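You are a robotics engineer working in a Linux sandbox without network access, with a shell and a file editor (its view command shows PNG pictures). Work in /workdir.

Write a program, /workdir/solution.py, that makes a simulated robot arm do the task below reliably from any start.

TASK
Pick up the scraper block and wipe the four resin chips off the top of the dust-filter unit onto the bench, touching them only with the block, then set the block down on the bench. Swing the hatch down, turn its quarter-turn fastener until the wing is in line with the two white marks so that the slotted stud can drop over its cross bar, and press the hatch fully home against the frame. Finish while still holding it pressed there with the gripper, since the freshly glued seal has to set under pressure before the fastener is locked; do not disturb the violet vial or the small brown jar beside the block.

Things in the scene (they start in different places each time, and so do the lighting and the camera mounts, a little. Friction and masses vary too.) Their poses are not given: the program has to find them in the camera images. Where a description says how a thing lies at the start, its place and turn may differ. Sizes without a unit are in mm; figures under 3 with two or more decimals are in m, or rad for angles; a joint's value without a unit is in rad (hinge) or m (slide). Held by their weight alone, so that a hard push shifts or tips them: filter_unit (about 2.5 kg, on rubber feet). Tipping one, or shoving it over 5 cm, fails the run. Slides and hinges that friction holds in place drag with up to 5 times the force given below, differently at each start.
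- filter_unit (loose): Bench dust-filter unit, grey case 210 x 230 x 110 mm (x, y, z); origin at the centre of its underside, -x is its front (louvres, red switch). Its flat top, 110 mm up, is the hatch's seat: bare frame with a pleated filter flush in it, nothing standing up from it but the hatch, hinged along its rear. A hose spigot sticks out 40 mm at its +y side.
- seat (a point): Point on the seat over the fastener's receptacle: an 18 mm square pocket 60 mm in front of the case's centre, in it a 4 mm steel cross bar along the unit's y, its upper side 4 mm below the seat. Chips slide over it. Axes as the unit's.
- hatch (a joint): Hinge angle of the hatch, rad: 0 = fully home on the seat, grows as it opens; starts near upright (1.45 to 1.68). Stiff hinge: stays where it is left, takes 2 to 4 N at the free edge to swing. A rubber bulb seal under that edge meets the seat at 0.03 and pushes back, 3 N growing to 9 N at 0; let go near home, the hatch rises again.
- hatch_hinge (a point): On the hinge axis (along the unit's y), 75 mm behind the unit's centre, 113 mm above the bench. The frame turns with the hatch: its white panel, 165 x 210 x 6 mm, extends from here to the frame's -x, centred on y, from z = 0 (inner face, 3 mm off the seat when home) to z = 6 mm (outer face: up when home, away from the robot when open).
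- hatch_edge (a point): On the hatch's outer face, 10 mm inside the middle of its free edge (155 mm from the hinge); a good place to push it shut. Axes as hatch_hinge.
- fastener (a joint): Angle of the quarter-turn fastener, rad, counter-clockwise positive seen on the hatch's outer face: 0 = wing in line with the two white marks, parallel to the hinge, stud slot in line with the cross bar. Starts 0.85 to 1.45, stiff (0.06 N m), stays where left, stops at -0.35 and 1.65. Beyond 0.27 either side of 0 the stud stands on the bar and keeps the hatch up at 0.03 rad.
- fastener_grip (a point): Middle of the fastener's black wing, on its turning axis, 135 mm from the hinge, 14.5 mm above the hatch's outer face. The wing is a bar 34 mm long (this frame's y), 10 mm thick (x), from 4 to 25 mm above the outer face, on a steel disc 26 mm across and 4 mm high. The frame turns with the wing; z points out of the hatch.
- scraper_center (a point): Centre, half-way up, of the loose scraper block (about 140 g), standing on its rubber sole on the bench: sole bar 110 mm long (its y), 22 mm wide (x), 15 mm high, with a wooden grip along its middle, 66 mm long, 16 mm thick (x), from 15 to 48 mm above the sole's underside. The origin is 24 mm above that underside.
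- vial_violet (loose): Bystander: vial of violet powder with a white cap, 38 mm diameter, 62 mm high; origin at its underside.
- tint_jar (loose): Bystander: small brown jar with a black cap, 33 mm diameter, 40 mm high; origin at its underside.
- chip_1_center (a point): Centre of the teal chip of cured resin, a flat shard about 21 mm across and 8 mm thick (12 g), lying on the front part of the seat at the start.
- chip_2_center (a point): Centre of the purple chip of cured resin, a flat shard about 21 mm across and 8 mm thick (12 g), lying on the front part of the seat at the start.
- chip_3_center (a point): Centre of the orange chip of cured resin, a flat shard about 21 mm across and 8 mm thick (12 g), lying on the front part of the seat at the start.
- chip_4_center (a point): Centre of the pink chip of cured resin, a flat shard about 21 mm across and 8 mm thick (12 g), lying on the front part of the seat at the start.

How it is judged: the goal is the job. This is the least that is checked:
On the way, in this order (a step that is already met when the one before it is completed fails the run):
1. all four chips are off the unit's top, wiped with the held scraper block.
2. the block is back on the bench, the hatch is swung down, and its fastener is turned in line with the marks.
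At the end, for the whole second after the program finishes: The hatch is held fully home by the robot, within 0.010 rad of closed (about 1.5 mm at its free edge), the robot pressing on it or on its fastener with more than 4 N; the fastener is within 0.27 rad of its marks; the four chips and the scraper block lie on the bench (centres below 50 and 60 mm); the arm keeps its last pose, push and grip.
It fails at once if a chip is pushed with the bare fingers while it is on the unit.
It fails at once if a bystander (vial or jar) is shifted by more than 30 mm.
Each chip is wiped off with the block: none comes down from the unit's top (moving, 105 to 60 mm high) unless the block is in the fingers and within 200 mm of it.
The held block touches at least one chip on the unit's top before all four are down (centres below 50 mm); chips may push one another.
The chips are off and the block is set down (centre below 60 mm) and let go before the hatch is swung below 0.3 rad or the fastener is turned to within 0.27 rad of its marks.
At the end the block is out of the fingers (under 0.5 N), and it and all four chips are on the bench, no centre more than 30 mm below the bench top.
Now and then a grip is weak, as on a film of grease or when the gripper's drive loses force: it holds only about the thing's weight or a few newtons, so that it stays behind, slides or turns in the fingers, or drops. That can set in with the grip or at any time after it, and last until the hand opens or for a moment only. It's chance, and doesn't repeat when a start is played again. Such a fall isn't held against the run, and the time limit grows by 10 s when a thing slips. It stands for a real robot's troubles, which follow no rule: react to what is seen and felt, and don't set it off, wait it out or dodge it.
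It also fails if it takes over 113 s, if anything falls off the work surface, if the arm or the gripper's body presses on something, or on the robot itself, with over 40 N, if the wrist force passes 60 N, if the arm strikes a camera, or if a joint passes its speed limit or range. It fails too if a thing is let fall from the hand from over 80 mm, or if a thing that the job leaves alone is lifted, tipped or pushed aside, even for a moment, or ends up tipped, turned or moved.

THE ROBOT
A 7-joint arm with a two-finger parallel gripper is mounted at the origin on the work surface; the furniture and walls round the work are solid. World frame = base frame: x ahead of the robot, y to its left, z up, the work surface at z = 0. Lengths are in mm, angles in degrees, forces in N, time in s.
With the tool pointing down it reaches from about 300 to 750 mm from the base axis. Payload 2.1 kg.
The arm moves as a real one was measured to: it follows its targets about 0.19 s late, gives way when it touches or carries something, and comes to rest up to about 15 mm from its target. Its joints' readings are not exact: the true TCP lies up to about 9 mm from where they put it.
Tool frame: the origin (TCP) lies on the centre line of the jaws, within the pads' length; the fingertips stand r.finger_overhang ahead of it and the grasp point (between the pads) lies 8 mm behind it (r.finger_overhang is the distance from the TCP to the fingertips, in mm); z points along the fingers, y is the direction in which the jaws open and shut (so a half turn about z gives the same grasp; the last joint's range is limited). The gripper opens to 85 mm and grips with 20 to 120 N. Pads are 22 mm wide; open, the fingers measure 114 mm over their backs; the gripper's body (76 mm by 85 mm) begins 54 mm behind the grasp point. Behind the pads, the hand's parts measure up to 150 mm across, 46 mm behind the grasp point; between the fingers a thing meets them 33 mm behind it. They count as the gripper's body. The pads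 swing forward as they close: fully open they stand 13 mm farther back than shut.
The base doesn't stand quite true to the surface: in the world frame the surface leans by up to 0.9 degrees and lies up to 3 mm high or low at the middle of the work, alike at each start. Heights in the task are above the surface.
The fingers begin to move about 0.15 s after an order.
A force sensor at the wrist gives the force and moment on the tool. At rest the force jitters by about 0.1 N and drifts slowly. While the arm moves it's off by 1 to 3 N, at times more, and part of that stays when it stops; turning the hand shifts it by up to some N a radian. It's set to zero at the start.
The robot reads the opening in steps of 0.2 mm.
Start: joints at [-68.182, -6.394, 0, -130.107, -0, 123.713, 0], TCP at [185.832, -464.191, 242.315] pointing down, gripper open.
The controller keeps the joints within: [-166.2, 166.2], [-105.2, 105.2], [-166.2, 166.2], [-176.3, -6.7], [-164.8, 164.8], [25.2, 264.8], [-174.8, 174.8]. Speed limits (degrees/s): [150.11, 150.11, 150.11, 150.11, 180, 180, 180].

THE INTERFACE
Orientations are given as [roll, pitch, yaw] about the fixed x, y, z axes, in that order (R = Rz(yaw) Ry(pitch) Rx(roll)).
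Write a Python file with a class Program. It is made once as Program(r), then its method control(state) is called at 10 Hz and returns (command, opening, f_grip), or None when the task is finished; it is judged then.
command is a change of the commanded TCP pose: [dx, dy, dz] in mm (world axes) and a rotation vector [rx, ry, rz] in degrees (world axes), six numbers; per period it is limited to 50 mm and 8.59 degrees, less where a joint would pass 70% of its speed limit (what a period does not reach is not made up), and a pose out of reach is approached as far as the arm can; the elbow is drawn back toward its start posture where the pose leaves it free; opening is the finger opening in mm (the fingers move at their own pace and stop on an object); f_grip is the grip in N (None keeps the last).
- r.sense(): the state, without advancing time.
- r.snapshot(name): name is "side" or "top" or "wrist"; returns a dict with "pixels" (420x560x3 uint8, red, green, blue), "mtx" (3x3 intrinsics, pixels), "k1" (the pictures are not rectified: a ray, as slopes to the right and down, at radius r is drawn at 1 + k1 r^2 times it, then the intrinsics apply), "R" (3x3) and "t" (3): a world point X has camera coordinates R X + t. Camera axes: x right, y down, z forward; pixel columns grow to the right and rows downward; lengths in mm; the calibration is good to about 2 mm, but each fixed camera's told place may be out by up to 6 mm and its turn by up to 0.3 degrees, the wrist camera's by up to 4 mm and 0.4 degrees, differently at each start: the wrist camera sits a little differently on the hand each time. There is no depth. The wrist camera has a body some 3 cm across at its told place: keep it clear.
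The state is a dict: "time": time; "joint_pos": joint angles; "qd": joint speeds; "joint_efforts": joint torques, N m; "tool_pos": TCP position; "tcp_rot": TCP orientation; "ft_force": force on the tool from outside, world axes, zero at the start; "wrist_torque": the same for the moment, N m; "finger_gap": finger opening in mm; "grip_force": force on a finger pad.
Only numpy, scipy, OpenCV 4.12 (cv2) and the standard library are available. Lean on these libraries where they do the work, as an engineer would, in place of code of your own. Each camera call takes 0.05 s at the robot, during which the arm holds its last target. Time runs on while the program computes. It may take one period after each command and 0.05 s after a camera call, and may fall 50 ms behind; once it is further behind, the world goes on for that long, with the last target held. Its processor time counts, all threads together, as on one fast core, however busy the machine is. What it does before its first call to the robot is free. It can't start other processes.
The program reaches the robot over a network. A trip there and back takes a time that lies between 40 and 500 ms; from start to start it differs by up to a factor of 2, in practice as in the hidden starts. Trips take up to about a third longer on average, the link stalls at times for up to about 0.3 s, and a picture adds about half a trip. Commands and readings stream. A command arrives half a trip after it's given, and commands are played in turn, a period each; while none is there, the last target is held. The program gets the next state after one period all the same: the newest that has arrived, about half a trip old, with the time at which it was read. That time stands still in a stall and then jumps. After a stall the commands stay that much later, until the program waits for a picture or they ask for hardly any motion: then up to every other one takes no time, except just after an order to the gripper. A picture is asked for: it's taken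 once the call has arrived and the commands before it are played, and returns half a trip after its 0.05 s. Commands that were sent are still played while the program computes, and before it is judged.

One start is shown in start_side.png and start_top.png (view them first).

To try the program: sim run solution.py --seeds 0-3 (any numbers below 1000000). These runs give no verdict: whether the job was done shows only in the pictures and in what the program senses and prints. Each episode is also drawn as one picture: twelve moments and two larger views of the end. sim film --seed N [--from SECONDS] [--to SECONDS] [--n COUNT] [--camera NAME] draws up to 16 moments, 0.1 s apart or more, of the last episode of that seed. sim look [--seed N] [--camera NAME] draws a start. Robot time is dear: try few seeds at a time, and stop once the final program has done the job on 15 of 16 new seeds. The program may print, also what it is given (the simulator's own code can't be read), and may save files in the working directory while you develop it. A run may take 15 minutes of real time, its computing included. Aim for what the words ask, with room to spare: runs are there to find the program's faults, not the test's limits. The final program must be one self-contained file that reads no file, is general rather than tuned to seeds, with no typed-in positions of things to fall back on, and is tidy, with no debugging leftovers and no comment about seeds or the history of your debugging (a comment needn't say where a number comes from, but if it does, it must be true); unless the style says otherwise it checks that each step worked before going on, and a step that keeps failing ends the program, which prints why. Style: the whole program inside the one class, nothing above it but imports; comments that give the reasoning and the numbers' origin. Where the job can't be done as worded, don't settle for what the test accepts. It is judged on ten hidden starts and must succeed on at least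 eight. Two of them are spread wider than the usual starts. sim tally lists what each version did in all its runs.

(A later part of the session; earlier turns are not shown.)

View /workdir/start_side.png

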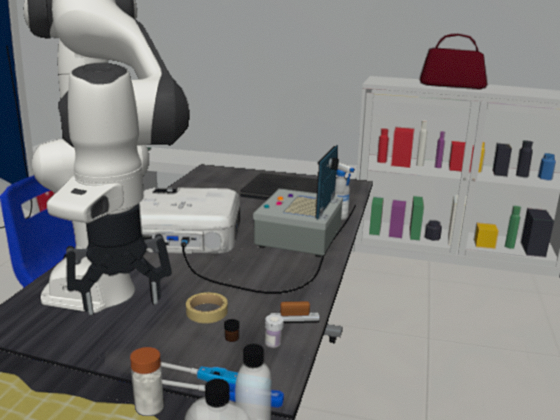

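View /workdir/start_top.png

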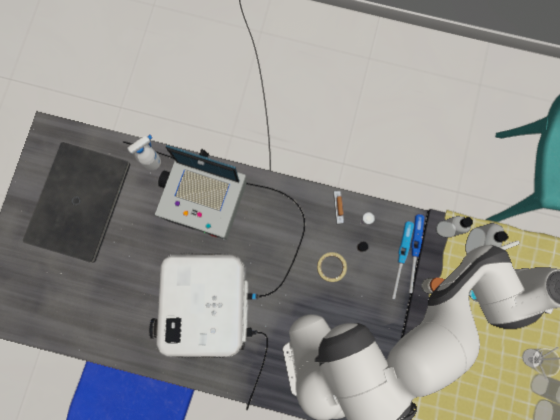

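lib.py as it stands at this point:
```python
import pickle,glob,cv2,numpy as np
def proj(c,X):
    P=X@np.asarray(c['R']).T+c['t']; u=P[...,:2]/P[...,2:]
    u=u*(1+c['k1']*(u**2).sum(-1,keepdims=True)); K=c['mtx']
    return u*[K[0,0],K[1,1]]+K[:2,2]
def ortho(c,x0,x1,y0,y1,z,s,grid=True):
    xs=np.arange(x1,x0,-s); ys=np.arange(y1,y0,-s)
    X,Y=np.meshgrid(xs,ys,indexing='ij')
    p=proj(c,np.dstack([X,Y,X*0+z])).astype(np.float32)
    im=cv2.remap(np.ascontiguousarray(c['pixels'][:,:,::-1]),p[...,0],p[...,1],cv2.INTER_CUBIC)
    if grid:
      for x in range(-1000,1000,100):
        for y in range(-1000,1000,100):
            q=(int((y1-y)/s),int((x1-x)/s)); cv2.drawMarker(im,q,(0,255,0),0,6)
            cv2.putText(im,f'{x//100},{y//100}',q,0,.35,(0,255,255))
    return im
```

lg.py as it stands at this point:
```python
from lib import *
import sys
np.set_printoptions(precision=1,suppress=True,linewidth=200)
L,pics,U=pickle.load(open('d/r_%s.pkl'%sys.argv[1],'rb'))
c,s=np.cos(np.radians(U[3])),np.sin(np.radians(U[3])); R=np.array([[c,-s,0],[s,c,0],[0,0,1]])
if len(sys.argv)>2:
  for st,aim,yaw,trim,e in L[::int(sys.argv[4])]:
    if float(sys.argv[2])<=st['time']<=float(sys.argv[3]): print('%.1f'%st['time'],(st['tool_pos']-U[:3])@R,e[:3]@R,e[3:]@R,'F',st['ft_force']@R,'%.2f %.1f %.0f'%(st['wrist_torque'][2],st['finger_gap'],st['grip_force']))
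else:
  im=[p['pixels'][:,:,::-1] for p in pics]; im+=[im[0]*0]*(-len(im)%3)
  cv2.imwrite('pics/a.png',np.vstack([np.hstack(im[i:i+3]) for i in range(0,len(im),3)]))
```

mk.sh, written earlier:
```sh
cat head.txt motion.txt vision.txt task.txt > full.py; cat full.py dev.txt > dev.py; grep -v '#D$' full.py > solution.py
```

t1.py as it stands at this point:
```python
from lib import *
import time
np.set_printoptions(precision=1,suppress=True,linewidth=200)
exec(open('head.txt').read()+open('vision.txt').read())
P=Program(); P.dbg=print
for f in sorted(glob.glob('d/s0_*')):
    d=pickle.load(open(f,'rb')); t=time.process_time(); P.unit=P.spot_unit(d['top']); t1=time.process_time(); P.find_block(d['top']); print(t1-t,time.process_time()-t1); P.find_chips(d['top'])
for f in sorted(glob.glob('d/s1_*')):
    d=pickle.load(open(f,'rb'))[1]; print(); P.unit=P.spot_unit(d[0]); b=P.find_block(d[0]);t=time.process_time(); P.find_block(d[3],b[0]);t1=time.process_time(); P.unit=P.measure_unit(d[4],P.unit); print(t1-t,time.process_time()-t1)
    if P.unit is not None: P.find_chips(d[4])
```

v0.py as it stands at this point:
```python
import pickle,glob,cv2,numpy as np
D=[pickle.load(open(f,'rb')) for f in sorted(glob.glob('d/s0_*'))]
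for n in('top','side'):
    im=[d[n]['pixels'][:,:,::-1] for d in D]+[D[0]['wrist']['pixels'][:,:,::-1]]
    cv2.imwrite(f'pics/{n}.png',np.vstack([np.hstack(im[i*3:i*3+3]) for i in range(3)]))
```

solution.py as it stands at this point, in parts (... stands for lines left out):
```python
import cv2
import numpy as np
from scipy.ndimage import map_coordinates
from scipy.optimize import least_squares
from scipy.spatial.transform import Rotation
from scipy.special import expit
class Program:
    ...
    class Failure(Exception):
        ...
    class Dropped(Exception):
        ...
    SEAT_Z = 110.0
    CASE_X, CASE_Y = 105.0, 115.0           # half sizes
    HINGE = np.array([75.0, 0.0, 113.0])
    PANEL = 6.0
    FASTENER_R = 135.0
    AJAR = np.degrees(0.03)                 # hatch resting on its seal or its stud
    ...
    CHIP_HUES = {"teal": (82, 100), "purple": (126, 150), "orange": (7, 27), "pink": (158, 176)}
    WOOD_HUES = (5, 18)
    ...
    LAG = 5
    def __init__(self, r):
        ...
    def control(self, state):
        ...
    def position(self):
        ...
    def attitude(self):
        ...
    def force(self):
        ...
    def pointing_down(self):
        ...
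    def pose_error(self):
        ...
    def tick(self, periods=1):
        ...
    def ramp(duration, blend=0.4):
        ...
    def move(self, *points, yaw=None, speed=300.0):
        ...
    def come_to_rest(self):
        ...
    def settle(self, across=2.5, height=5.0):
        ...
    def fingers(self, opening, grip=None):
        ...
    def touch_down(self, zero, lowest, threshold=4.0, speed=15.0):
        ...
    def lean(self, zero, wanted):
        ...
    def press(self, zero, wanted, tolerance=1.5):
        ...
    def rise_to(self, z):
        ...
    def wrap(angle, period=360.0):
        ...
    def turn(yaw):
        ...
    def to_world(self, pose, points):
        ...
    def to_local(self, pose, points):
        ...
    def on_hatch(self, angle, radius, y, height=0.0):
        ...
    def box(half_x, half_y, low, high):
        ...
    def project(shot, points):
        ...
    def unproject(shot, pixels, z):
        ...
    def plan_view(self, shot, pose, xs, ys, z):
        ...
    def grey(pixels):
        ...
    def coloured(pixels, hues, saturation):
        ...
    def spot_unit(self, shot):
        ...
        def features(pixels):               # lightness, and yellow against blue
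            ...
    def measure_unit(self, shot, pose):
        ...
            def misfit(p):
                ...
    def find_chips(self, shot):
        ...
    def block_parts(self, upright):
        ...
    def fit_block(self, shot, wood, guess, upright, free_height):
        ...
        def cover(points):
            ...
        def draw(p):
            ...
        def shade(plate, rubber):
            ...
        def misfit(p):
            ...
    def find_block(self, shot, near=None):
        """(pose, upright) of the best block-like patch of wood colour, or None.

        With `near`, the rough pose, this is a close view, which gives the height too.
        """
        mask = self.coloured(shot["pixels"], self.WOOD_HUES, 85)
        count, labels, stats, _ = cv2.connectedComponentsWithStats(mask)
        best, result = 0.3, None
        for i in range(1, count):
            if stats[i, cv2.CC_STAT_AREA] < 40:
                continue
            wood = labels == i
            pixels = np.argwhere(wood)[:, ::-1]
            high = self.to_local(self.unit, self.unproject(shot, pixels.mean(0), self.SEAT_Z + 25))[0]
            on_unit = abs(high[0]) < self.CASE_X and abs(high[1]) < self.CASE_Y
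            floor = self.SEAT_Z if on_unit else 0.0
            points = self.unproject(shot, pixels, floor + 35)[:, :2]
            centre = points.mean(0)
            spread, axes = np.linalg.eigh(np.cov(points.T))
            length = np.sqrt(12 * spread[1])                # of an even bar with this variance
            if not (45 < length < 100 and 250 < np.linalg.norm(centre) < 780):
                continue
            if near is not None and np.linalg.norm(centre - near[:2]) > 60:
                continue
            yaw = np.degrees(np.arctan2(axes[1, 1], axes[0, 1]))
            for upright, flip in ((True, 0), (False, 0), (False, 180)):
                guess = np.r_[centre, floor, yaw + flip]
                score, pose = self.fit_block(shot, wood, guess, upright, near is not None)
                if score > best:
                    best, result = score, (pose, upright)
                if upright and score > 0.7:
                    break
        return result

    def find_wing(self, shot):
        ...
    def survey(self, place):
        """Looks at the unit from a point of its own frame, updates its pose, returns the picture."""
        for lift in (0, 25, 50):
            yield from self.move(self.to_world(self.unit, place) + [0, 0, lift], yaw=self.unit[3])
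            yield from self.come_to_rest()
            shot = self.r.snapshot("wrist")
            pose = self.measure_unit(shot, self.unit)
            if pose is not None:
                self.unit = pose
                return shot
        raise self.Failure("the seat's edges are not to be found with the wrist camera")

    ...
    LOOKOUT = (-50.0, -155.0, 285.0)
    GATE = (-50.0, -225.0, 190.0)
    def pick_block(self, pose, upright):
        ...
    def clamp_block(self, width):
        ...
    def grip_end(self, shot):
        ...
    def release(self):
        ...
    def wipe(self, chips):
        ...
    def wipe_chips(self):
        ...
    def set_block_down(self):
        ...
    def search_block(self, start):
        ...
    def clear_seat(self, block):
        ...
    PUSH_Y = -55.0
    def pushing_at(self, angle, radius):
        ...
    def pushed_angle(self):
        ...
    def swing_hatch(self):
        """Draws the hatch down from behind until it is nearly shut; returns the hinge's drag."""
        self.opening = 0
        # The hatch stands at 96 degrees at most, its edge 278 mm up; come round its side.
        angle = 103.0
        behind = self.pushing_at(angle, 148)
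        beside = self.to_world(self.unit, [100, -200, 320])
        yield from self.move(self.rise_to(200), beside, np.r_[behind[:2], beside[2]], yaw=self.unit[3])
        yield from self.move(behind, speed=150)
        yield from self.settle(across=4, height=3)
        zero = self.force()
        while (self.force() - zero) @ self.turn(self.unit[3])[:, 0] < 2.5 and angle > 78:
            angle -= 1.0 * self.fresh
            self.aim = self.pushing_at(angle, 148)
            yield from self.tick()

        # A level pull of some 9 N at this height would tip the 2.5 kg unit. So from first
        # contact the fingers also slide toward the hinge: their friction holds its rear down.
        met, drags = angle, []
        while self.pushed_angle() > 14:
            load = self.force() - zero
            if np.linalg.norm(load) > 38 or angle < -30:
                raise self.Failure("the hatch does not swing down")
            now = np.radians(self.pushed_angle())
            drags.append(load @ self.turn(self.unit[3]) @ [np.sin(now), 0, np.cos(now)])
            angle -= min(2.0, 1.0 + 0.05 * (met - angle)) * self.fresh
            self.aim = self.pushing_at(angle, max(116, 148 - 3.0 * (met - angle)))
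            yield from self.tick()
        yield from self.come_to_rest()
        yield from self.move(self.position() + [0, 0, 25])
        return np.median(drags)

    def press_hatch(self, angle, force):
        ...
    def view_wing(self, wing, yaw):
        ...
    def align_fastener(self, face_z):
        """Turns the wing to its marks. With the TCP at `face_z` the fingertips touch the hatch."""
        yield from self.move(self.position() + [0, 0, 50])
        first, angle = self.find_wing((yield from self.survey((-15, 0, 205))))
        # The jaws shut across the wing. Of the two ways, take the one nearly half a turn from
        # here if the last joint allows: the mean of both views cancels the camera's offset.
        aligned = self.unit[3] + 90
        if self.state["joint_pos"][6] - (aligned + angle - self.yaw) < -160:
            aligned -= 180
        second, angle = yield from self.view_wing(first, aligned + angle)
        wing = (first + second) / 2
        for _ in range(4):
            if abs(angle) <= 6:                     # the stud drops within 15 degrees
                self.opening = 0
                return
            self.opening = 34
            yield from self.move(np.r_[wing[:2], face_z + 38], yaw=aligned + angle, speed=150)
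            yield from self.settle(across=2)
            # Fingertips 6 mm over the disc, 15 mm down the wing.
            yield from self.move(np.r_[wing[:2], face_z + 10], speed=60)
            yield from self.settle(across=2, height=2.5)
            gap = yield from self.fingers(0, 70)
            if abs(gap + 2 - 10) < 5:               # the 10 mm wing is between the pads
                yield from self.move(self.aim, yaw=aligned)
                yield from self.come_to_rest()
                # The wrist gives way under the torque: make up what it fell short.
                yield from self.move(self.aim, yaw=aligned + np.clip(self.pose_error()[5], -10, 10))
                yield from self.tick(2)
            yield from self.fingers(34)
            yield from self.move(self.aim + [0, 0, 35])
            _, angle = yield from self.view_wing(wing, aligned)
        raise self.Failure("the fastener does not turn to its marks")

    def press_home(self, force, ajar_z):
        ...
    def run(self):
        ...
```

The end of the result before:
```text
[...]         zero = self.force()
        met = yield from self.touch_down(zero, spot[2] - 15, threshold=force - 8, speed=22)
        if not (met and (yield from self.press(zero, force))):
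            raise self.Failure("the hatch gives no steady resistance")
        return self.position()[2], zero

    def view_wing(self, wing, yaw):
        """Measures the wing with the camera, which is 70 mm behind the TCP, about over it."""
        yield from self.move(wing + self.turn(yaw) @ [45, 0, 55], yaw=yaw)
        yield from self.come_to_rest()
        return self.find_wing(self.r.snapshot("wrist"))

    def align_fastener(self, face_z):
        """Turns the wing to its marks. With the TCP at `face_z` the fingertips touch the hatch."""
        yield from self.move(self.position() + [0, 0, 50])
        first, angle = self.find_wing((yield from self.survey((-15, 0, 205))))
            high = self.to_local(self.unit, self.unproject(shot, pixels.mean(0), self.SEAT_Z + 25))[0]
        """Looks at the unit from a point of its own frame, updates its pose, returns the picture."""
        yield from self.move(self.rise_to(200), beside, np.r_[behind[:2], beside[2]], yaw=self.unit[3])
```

```bash
cd /workdir; python3 -c "
from lib import *
L,p,U=pickle.load(open('d/r_17487449349.pkl','rb'))
cv2.imwrite('pics/a.png',np.hstack([q['pixels'][:,:,::-1] for q in p[-3:]]))"; python3 lg.py 17487449349 63.5 70 3
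```

View /workdir/pics/a.png

```text
63.6 [-61.8   5.2 141.6] [ 0.  -1.7 -0. ] [ 0.1 -0.4  0.1] F [ 0.2  0.  -0.1] -0.00 33.9 0
63.9 [-61.7   5.3 141.7] [-0.1 -1.8 -0. ] [ 0.1 -0.4  0.1] F [ 0.1  0.3 -0. ] -0.01 33.9 0
64.2 [-62.2   3.9 141.7] [ 0.4 -0.4 -0.1] [ 0.3 -0.5  0.1] F [-1.3 -3.   1.4] 0.14 8.1 72
64.5 [-62.2   3.9 141.9] [ 0.4 -0.4 -0.2] [ 0.3 -0.4 -4.2] F [-1.4 -3.   2.9] 0.11 8.1 72
64.8 [-62.1   3.9 141.9] [ 0.4 -0.4 -0.2] [  0.2  -0.5 -21. ] F [-2.  -2.9  3.2] 0.11 8.1 72
65.1 [-61.3   4.  141.6] [-0.4 -0.5 -0. ] [  0.2  -0.3 -36.1] F [-0.3  0.1  0.1] 0.01 21.3 0
65.4 [-58.6   3.7 142. ] [-3.2 -0.2 -0.4] [  0.3   0.1 -37.9] F [-0.3  0.4  0.2] 0.01 60.0 0
65.7 [-58.9   4.3 142.3] [-2.9 -0.8 -0.7] [  0.3   0.2 -25.5] F [ 0.4 -0.2 -0.4] 0.01 60.0 0
66.0 [-58.7   4.5 142.6] [-3. -1. -1.] [ 0.2  0.4 -8.3] F [ 0.2  0.5 -0.5] 0.01 60.0 0
66.3 [-58.7   4.6 142.7] [-3.  -1.1 -1.1] [ 0.2  0.4 -2.1] F [ 0.5  0.5 -0.4] 0.00 60.0 0
66.6 [-58.7   4.7 142.7] [-3.  -1.2 -1.1] [ 0.2  0.4 -2.4] F [ 0.3  0.  -0.1] -0.00 60.0 0
66.9 [-58.7   4.7 142.7] [-3.  -1.2 -1.1] [ 0.2  0.4 -3. ] F [ 0.3  0.2 -0.1] 0.00 60.0 0
67.2 [-62.3   5.7 143.1] [ 0.5 -2.2 -1.5] [ 0.1  0.2 -2.2] F [ 1.4 -8.   8.1] 0.23 31.3 63
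67.5 [-62.    5.4 143.5] [ 0.3 -1.9 -1.9] [ 0.1  0.2 -1.7] F [-1.7 -2.   3.6] 0.17 30.4 69
67.8 [-62.    5.3 143.2] [ 0.3 -1.8 -1.6] [ 0.1  0.2 -1.3] F [-0.6  0.1  1.2] 0.01 33.9 8
68.1 [-62.    5.3 143.1] [ 0.3 -1.8 16. ] [ 0.1  0.1 -1.2] F [-0.7 -0.3  2.1] 0.03 33.9 8
68.4 [-62.    5.3 143.1] [ 0.3 -1.8 33.5] [ 0.   0.  -1.2] F [-0.6 -0.5  2.7] 0.04 33.9 8
68.7 [-61.8   5.5 144.2] [ 0.  20.5 45.6] [-0.1 -0.  -0.3] F [-0.8 -1.4 -5.5] 0.05 33.9 8
69.0 [-60.2   5.5 152.5] [-1.5 43.  50.6] [-0.1 -0.1  0.7] F [ 0.8 -2.4 -7.1] 0.09 33.9 9
69.3 [-57.9  11.  167.4] [-3.8 37.5 35.6] [ 0.5 -0.2  0.3] F [ 3.1 -5.3 -9. ] 0.09 33.9 10
69.6 [-58.9  33.3 184.8] [-2.9 15.2 18.3] [ 0.2 -0.2 -0.7] F [ 2.4 -3.7 -6.1] 0.05 33.9 7
69.9 [-59.2  37.4 185.9] [-2.5 11.1 17.1] [ 0.3 -0.3 -0.9] F [ 1.5 -4.8 -6.3] 0.04 33.9 6
```

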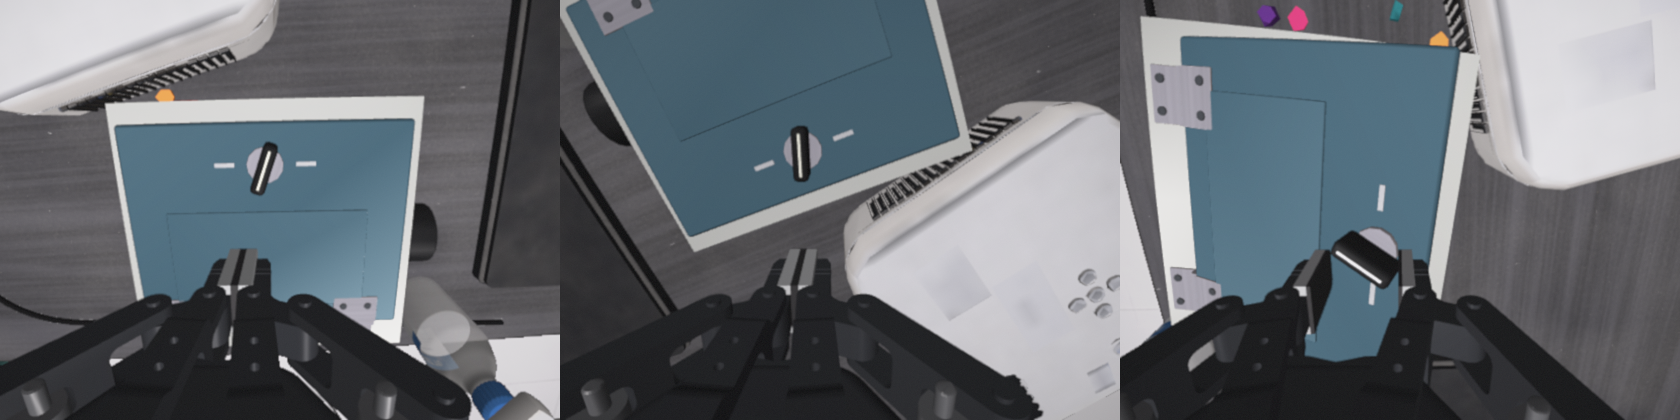

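```bash
cd /workdir; python3 - <<'E'
s=open('task.txt').read()
s=s.replace('''            yield from self.fingers(34)
''','''            # Wider than the wing is long: after a weak grip it may still stand across the jaws.
            yield from self.fingers(58)
''')
s=s.replace('"""Looks at the unit from a point of its own frame, updates its pose, returns the picture."""','"""Looks from a point in the unit\'s frame, updates the unit\'s pose, returns the picture."""')
s=s.replace("beside, np.r_[behind[:2], beside[2]], yaw=self.unit[3])","beside, np.r_[behind[:2], beside[2]],\n                             yaw=self.unit[3])")
open('task.txt','w').write(s)
s=open('vision.txt').read()
s=s.replace('''            high = self.to_local(self.unit, self.unproject(shot, pixels.mean(0), self.SEAT_Z + 25))[0]
            on_unit = abs(high[0]) < self.CASE_X and abs(high[1]) < self.CASE_Y''','''            if_on_seat = self.unproject(shot, pixels.mean(0), self.SEAT_Z + 25)[0]
            x, y, _ = self.to_local(self.unit, if_on_seat)
            on_unit = abs(x) < self.CASE_X and abs(y) < self.CASE_Y''')
open('vision.txt','w').write(s)
E
sh mk.sh
mk(){ (cat dev.py; sed "s/COND/$2/;s/NN/$3/;s/OP/$4/" inj.txt) > inj_$1.py; }
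mk e "not s.held_gap and s.wipes and st['grip_force']>60 and st['finger_gap']<10 and abs(s.pose_error()[5])>8" 20 60
sim run inj_e.py --seeds 25 | grep -E 'ran|peaks|wing|Done|Stop|INJ|SINK'; sim tally | tail -9
```

```text
seed 25: ran (93.66 s, 0.95 s of it while the program computed)
  peaks (forces smoothed over 0.04 s; joint_speed as a share of its limit): {'wrist_N': 21.48, 'joint_speed': 0.41}
    13.3   area orange 245 [ 14. 168. 217.]
    13.3 chips {'teal': array([-75.3, -48. ]), 'purple': array([-58.1,  58.7]), 'orange': array([-86. ,  19.1]), 'pink': array([-56.4, -12. ])}
    55.3 wing 0.9 (array([-61.,   0., 148.]), 71)
    59.3 wing 0.84 (array([-61.5,   6.5, 148. ]), 70)
    64.7 wing gap 8.073 [-2.1 -2.5  2.6] 71.70954823493958
    INJECT 64.9417 -61.53353428656741 3.695098298064299 141.78098035602486
    70.5 wing 0.7 (array([-57.5,   5. , 148. ]), 66)
    77.3 wing gap 8.073 [-2.9 -3.3  4.3] 71.91060304641724
    82.9 wing 0.88 (array([-58. ,   4.5, 148. ]), -1)
    92.1 SINK 3.42 gave 0.13 [-5.4 -5.5 19.8]
    Done: the hatch is held home with 20 N.
version 5, dev.py: 10 runs, on seeds 7-16; peak wrist force 28 N, highest fall 97 mm, largest shift of a thing to be left alone 0 mm
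version 6, inj_a.py: 1 runs, on seeds 20; peak wrist force 28 N, highest fall 88 mm, largest shift of a thing to be left alone 0 mm
version 7, inj_b.py: 1 runs, on seeds 21; peak wrist force 27 N, highest fall 85 mm, largest shift of a thing to be left alone 0 mm
version 8, inj_c.py: 1 runs, on seeds 22; peak wrist force 23 N, highest fall 91 mm, largest shift of a thing to be left alone 0 mm
version 9, inj_e.py: 1 runs, on seeds 23; peak wrist force 27 N, highest fall 98 mm, largest shift of a thing to be left alone 0 mm
version 10, inj_d.py: 1 runs, on seeds 24; peak wrist force 24 N, highest fall 97 mm, largest shift of a thing to be left alone 0 mm
version 11, inj_e.py: 1 runs, on seeds 25; peak wrist force 18 N, highest fall 91 mm, largest shift of a thing to be left alone 0 mm
version 12, inj_e.py: 1 runs, on seeds 25; peak wrist force 22 N, highest fall 95 mm, largest shift of a thing to be left alone 0 mm
The program as it stands hasn't run.
```

```bash
cd /workdir; python3 lg.py 17400176761 25.4 27.2 1 | cut -c1-30,60-; sim film --seed 24 --from 23.6 --to 26.9 --n 12 --camera side;  sim film --seed 25 --from 23 --to 36 --n 12 --camera side; ls -t pics/part* | head -2; python3 -c "
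import cv2,glob,os,numpy as np
f=sorted(glob.glob('pics/part*'),key=os.path.getmtime)[-2:]; cv2.imwrite('pics/a.png',np.vstack([cv2.imread(x) for x in f]))"
```

View /workdir/pics/a.png

```text
25.5 [ -67.  -123.5  161.3] [  0.7] F [ 0.1 -0.7 -1.2] -0.01 14.7 80
25.6 [ -67.1 -124.   165.3] [  0.7] F [ 0.4 -0.5 -1.3] -0.00 14.7 80
25.7 [ -67.2 -125.   168.5] [  0.7] F [-0.3 -0.1 -1.3] -0.01 14.7 80
25.8 [ -66.6 -126.6  173.6] [  0.7] F [ 0.1  0.5 -1.6] -0.00 14.7 80
25.9 [ -65.4 -128.2  181.7] [  0.7] F [ 0.2  0.6 -2.5] 0.00 14.7 80
26.0 [ -63.3 -130.3  195.8] [  0.7] F [-0.   0.7 -2.6] -0.01 14.7 80
26.1 [ -60.3 -133.3  215.5] [  0.8] F [-0.5 -0.6 -1.5] -0.01 14.7 80
26.2 [ -57.3 -136.7  238.2] [  0.8] F [-0.8 -1.7 -0.8] 0.00 14.7 80
26.3 [ -55.1 -140.1  257.5] [  0.9] F [-1.1 -1.5  0.7] -0.01 21.7 0
26.4 [ -53.6 -143.6  275.9] [  0.9] F [ 0.5 -0.7  0.2] -0.01 37.9 0
26.5 [ -53.1 -146.   286.1] [  0.9] F [-0.1  0.   0.5] -0.01 40.0 0
26.6 [ -53.1 -147.2  289.6] [ 9] F [-0.1  0.2  0.7] -0.00 40.0 0
26.7 [ -53.3 -147.7  289.7] [  1.2] F [0.2 0.3 0. ] -0.01 40.0 0
picture: /workdir/pics/part_2_24.png
picture: /workdir/pics/part_3_25.png
pics/part_3_25.png
pics/part_2_24.png
```

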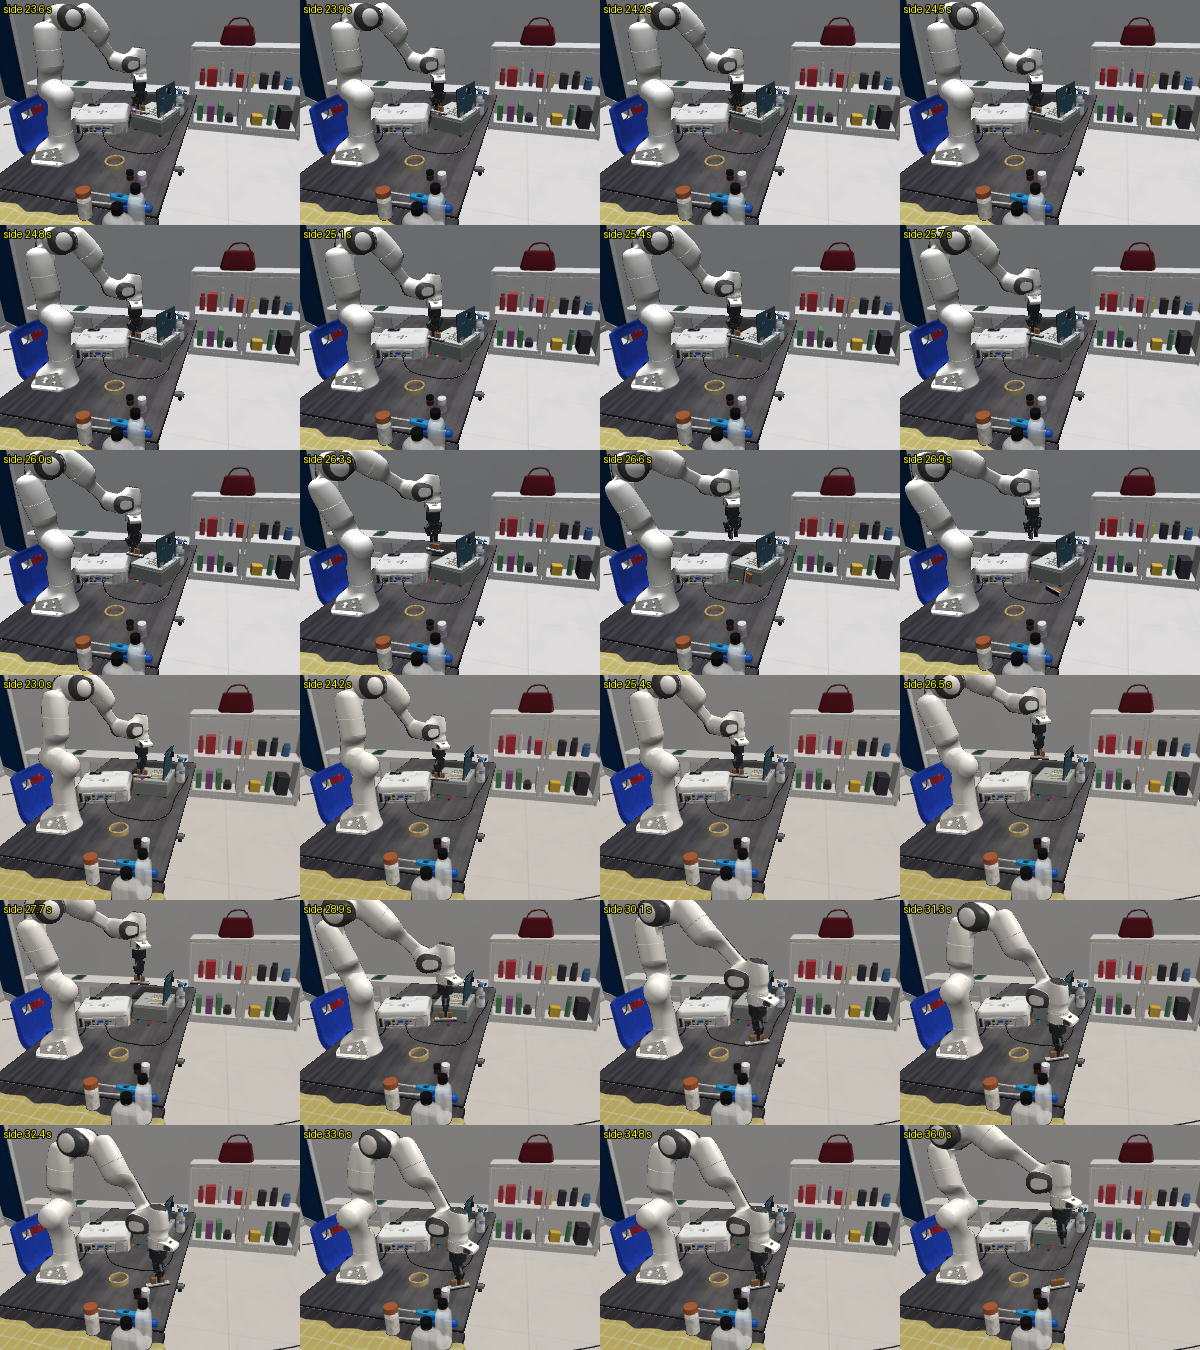

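```bash
cd /workdir; grep -c 'dbg\|#D' solution.py; awk 'length>100' solution.py; sim run solution.py --seeds 1000-1007 | tee f1.txt | grep -v printed
```

```text
0
seed 1000: ran (75.93 s, 0.52 s of it while the program computed)
  peaks (forces smoothed over 0.04 s; joint_speed as a share of its limit): {'wrist_N': 25.94, 'joint_speed': 0.4}
    Done: the hatch is held home with 24 N.
seed 1001: ran (76.68 s, 0.57 s of it while the program computed)
  peaks (forces smoothed over 0.04 s; joint_speed as a share of its limit): {'wrist_N': 23.9, 'joint_speed': 0.41}
    Done: the hatch is held home with 22 N.
seed 1002: ran (76.34 s, 0.55 s of it while the program computed)
  peaks (forces smoothed over 0.04 s; joint_speed as a share of its limit): {'wrist_N': 24.57, 'joint_speed': 0.42}
    Done: the hatch is held home with 23 N.
seed 1003: ran (79.81 s, 0.57 s of it while the program computed)
  peaks (forces smoothed over 0.04 s; joint_speed as a share of its limit): {'wrist_N': 25.16, 'joint_speed': 0.39}
    Done: the hatch is held home with 23 N.
seed 1004: ran (80.65 s, 0.5 s of it while the program computed)
  peaks (forces smoothed over 0.04 s; joint_speed as a share of its limit): {'wrist_N': 23.73, 'joint_speed': 0.51}
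    Done: the hatch is held home with 22 N.
seed 1005: ran (81.5 s, 0.53 s of it while the program computed)
  peaks (forces smoothed over 0.04 s; joint_speed as a share of its limit): {'wrist_N': 27.26, 'joint_speed': 0.41}
    Done: the hatch is held home with 25 N.
seed 1006: ran (76.78 s, 0.54 s of it while the program computed)
  peaks (forces smoothed over 0.04 s; joint_speed as a share of its limit): {'wrist_N': 27.14, 'joint_speed': 0.4}
    Done: the hatch is held home with 25 N.
seed 1007: ran (76.79 s, 0.5 s of it while the program computed)
  peaks (forces smoothed over 0.04 s; joint_speed as a share of its limit): {'wrist_N': 27.08, 'joint_speed': 0.41}
    Done: the hatch is held home with 25 N.
seed 1000 drawn, picture: /workdir/pics/film_43_1000.png
seed 1001 drawn, picture: /workdir/pics/film_43_1001.png
seed 1002 drawn, picture: /workdir/pics/film_43_1002.png
seed 1003 drawn, picture: /workdir/pics/film_43_1003.png
seed 1004 drawn, picture: /workdir/pics/film_43_1004.png
seed 1005 drawn, picture: /workdir/pics/film_43_1005.png
seed 1006 drawn, picture: /workdir/pics/film_43_1006.png
seed 1007 drawn, picture: /workdir/pics/film_43_1007.png
8 run
```

```bash
cd /workdir; sim run solution.py --seeds 1008-1015 | tee f2.txt | grep -vE 'printed|drawn'; sim tally | tail -2
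python3 - <<'E'
import cv2,glob,numpy as np
T=[]
for s in range(1000,1016):
    im=cv2.imread(glob.glob(f'pics/film_*_{s}.png')[0])
    side=cv2.resize(im[510:670,970:1120],(375,400),interpolation=cv2.INTER_CUBIC)
    w=cv2.resize(im[675:,:600],(267,200)); t=cv2.resize(im[800:990,760:1050],(267,200),interpolation=cv2.INTER_CUBIC)
    x=np.hstack([side,np.vstack([w,t])]); cv2.putText(x,str(s),(5,20),0,.7,(0,255,255),2); T.append(x)
for n,k in (('a',0),('b',8)):
    t=T[k:k+8]+[T[0]*0]; cv2.imwrite(f'pics/{n}.png',np.vstack([np.hstack(t[i:i+3]) for i in (0,3,6)]))
E
```

View /workdir/pics/a.png

View /workdir/pics/b.png

```text
seed 1008: ran (79.38 s, 0.5 s of it while the program computed)
  peaks (forces smoothed over 0.04 s; joint_speed as a share of its limit): {'wrist_N': 22.34, 'joint_speed': 0.4}
    Done: the hatch is held home with 21 N.
seed 1009: ran (75.61 s, 0.5 s of it while the program computed)
  peaks (forces smoothed over 0.04 s; joint_speed as a share of its limit): {'wrist_N': 27.17, 'joint_speed': 0.39}
    Done: the hatch is held home with 25 N.
seed 1010: ran (79.38 s, 0.49 s of it while the program computed)
  peaks (forces smoothed over 0.04 s; joint_speed as a share of its limit): {'wrist_N': 25.31, 'joint_speed': 0.39}
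    Done: the hatch is held home with 23 N.
seed 1011: ran (79.76 s, 0.47 s of it while the program computed)
  peaks (forces smoothed over 0.04 s; joint_speed as a share of its limit): {'wrist_N': 23.18, 'joint_speed': 0.47}
    Done: the hatch is held home with 21 N.
seed 1012: ran (75.67 s, 0.54 s of it while the program computed)
  peaks (forces smoothed over 0.04 s; joint_speed as a share of its limit): {'wrist_N': 21.76, 'joint_speed': 0.49}
    Done: the hatch is held home with 21 N.
seed 1013: ran (75.58 s, 0.52 s of it while the program computed)
  peaks (forces smoothed over 0.04 s; joint_speed as a share of its limit): {'wrist_N': 27.59, 'joint_speed': 0.41}
    Done: the hatch is held home with 25 N.
seed 1014: ran (77.59 s, 0.57 s of it while the program computed)
  peaks (forces smoothed over 0.04 s; joint_speed as a share of its limit): {'wrist_N': 24.41, 'joint_speed': 0.4}
    Done: the hatch is held home with 23 N.
seed 1015: ran (78.78 s, 0.5 s of it while the program computed)
  peaks (forces smoothed over 0.04 s; joint_speed as a share of its limit): {'wrist_N': 26.4, 'joint_speed': 0.42}
    Done: the hatch is held home with 24 N.
8 run
version 12, inj_e.py: 1 runs, on seeds 25; peak wrist force 22 N, highest fall 95 mm, largest shift of a thing to be left alone 0 mm
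version 13, solution.py as it stands: 16 runs, on seeds 1000-1015; peak wrist force 28 N, highest fall 99 mm, largest shift of a thing to be left alone 0 mm
```

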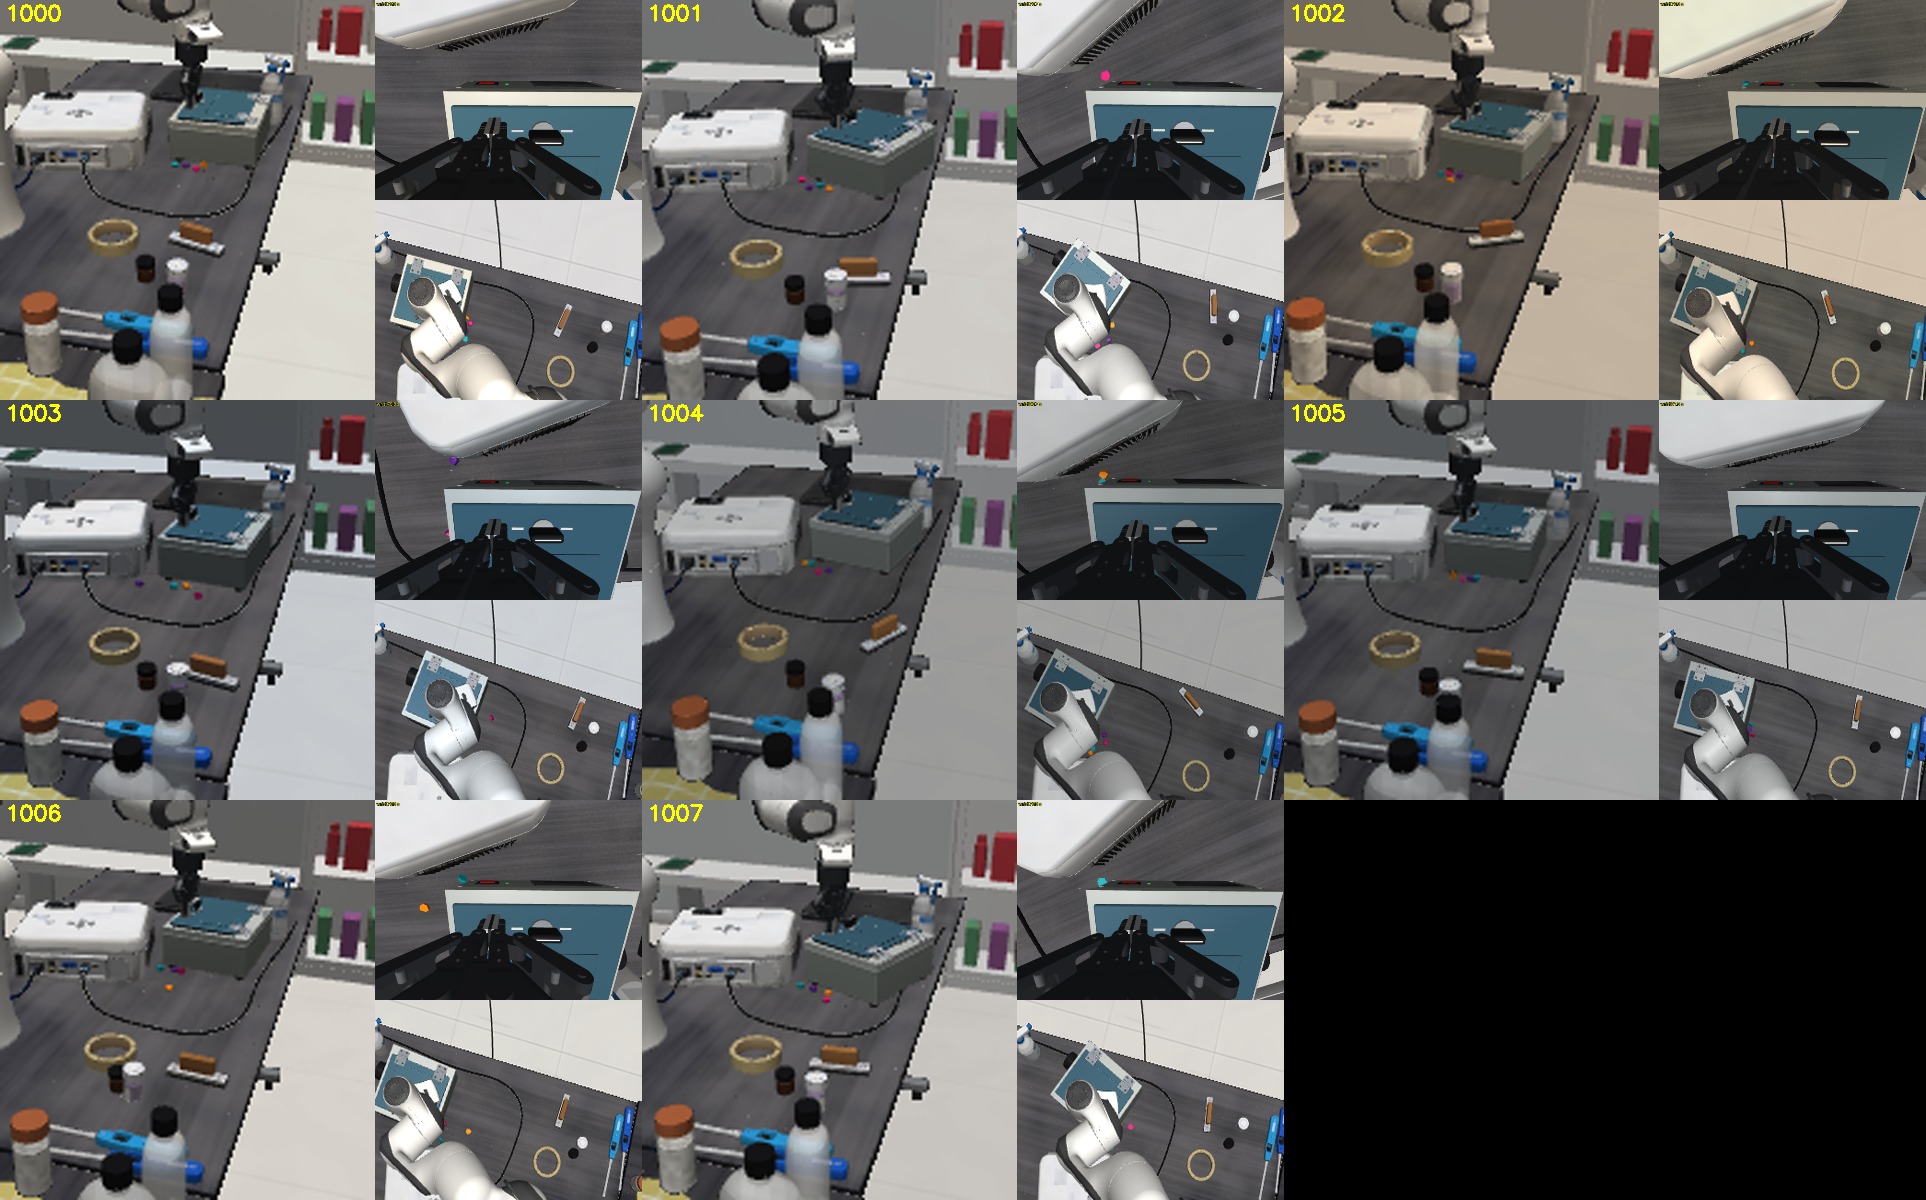

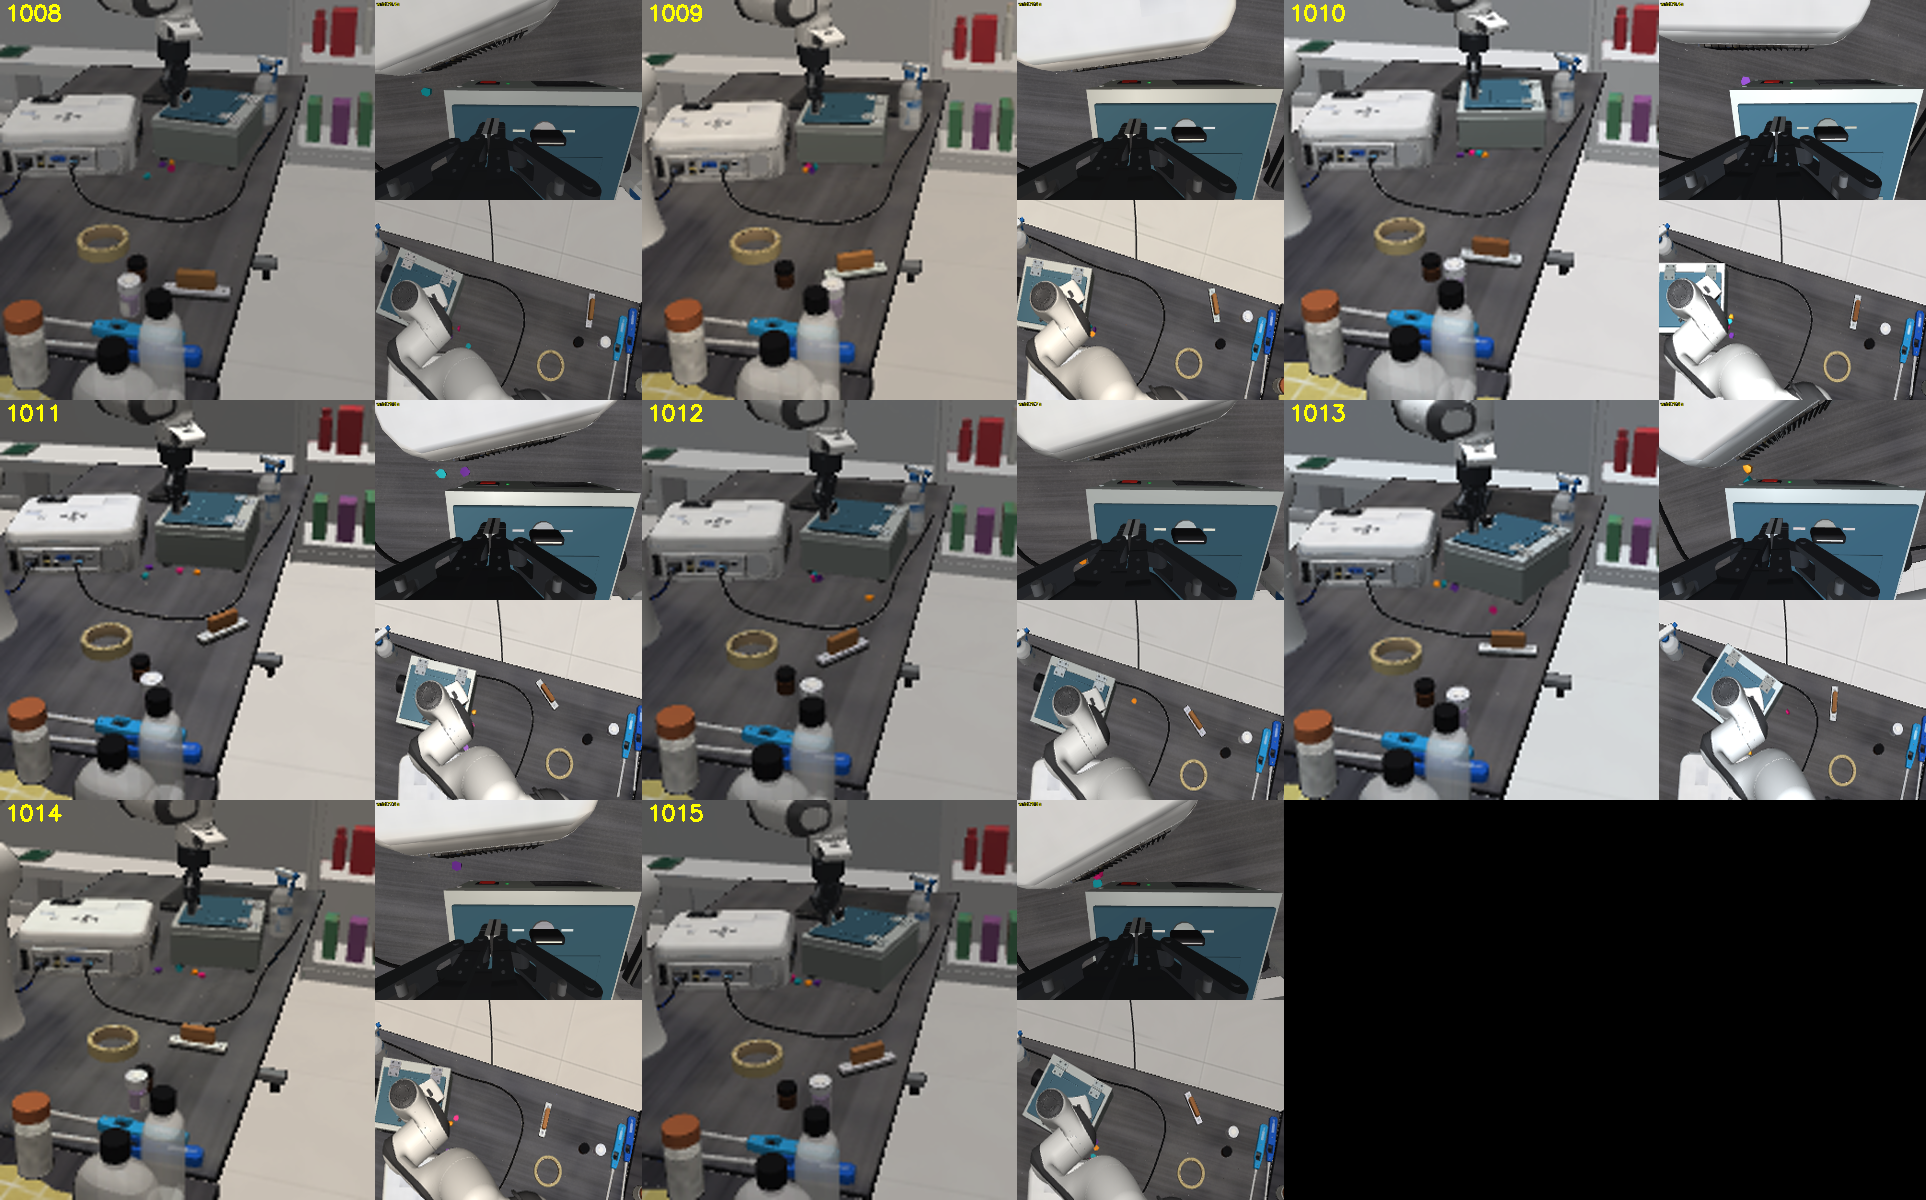

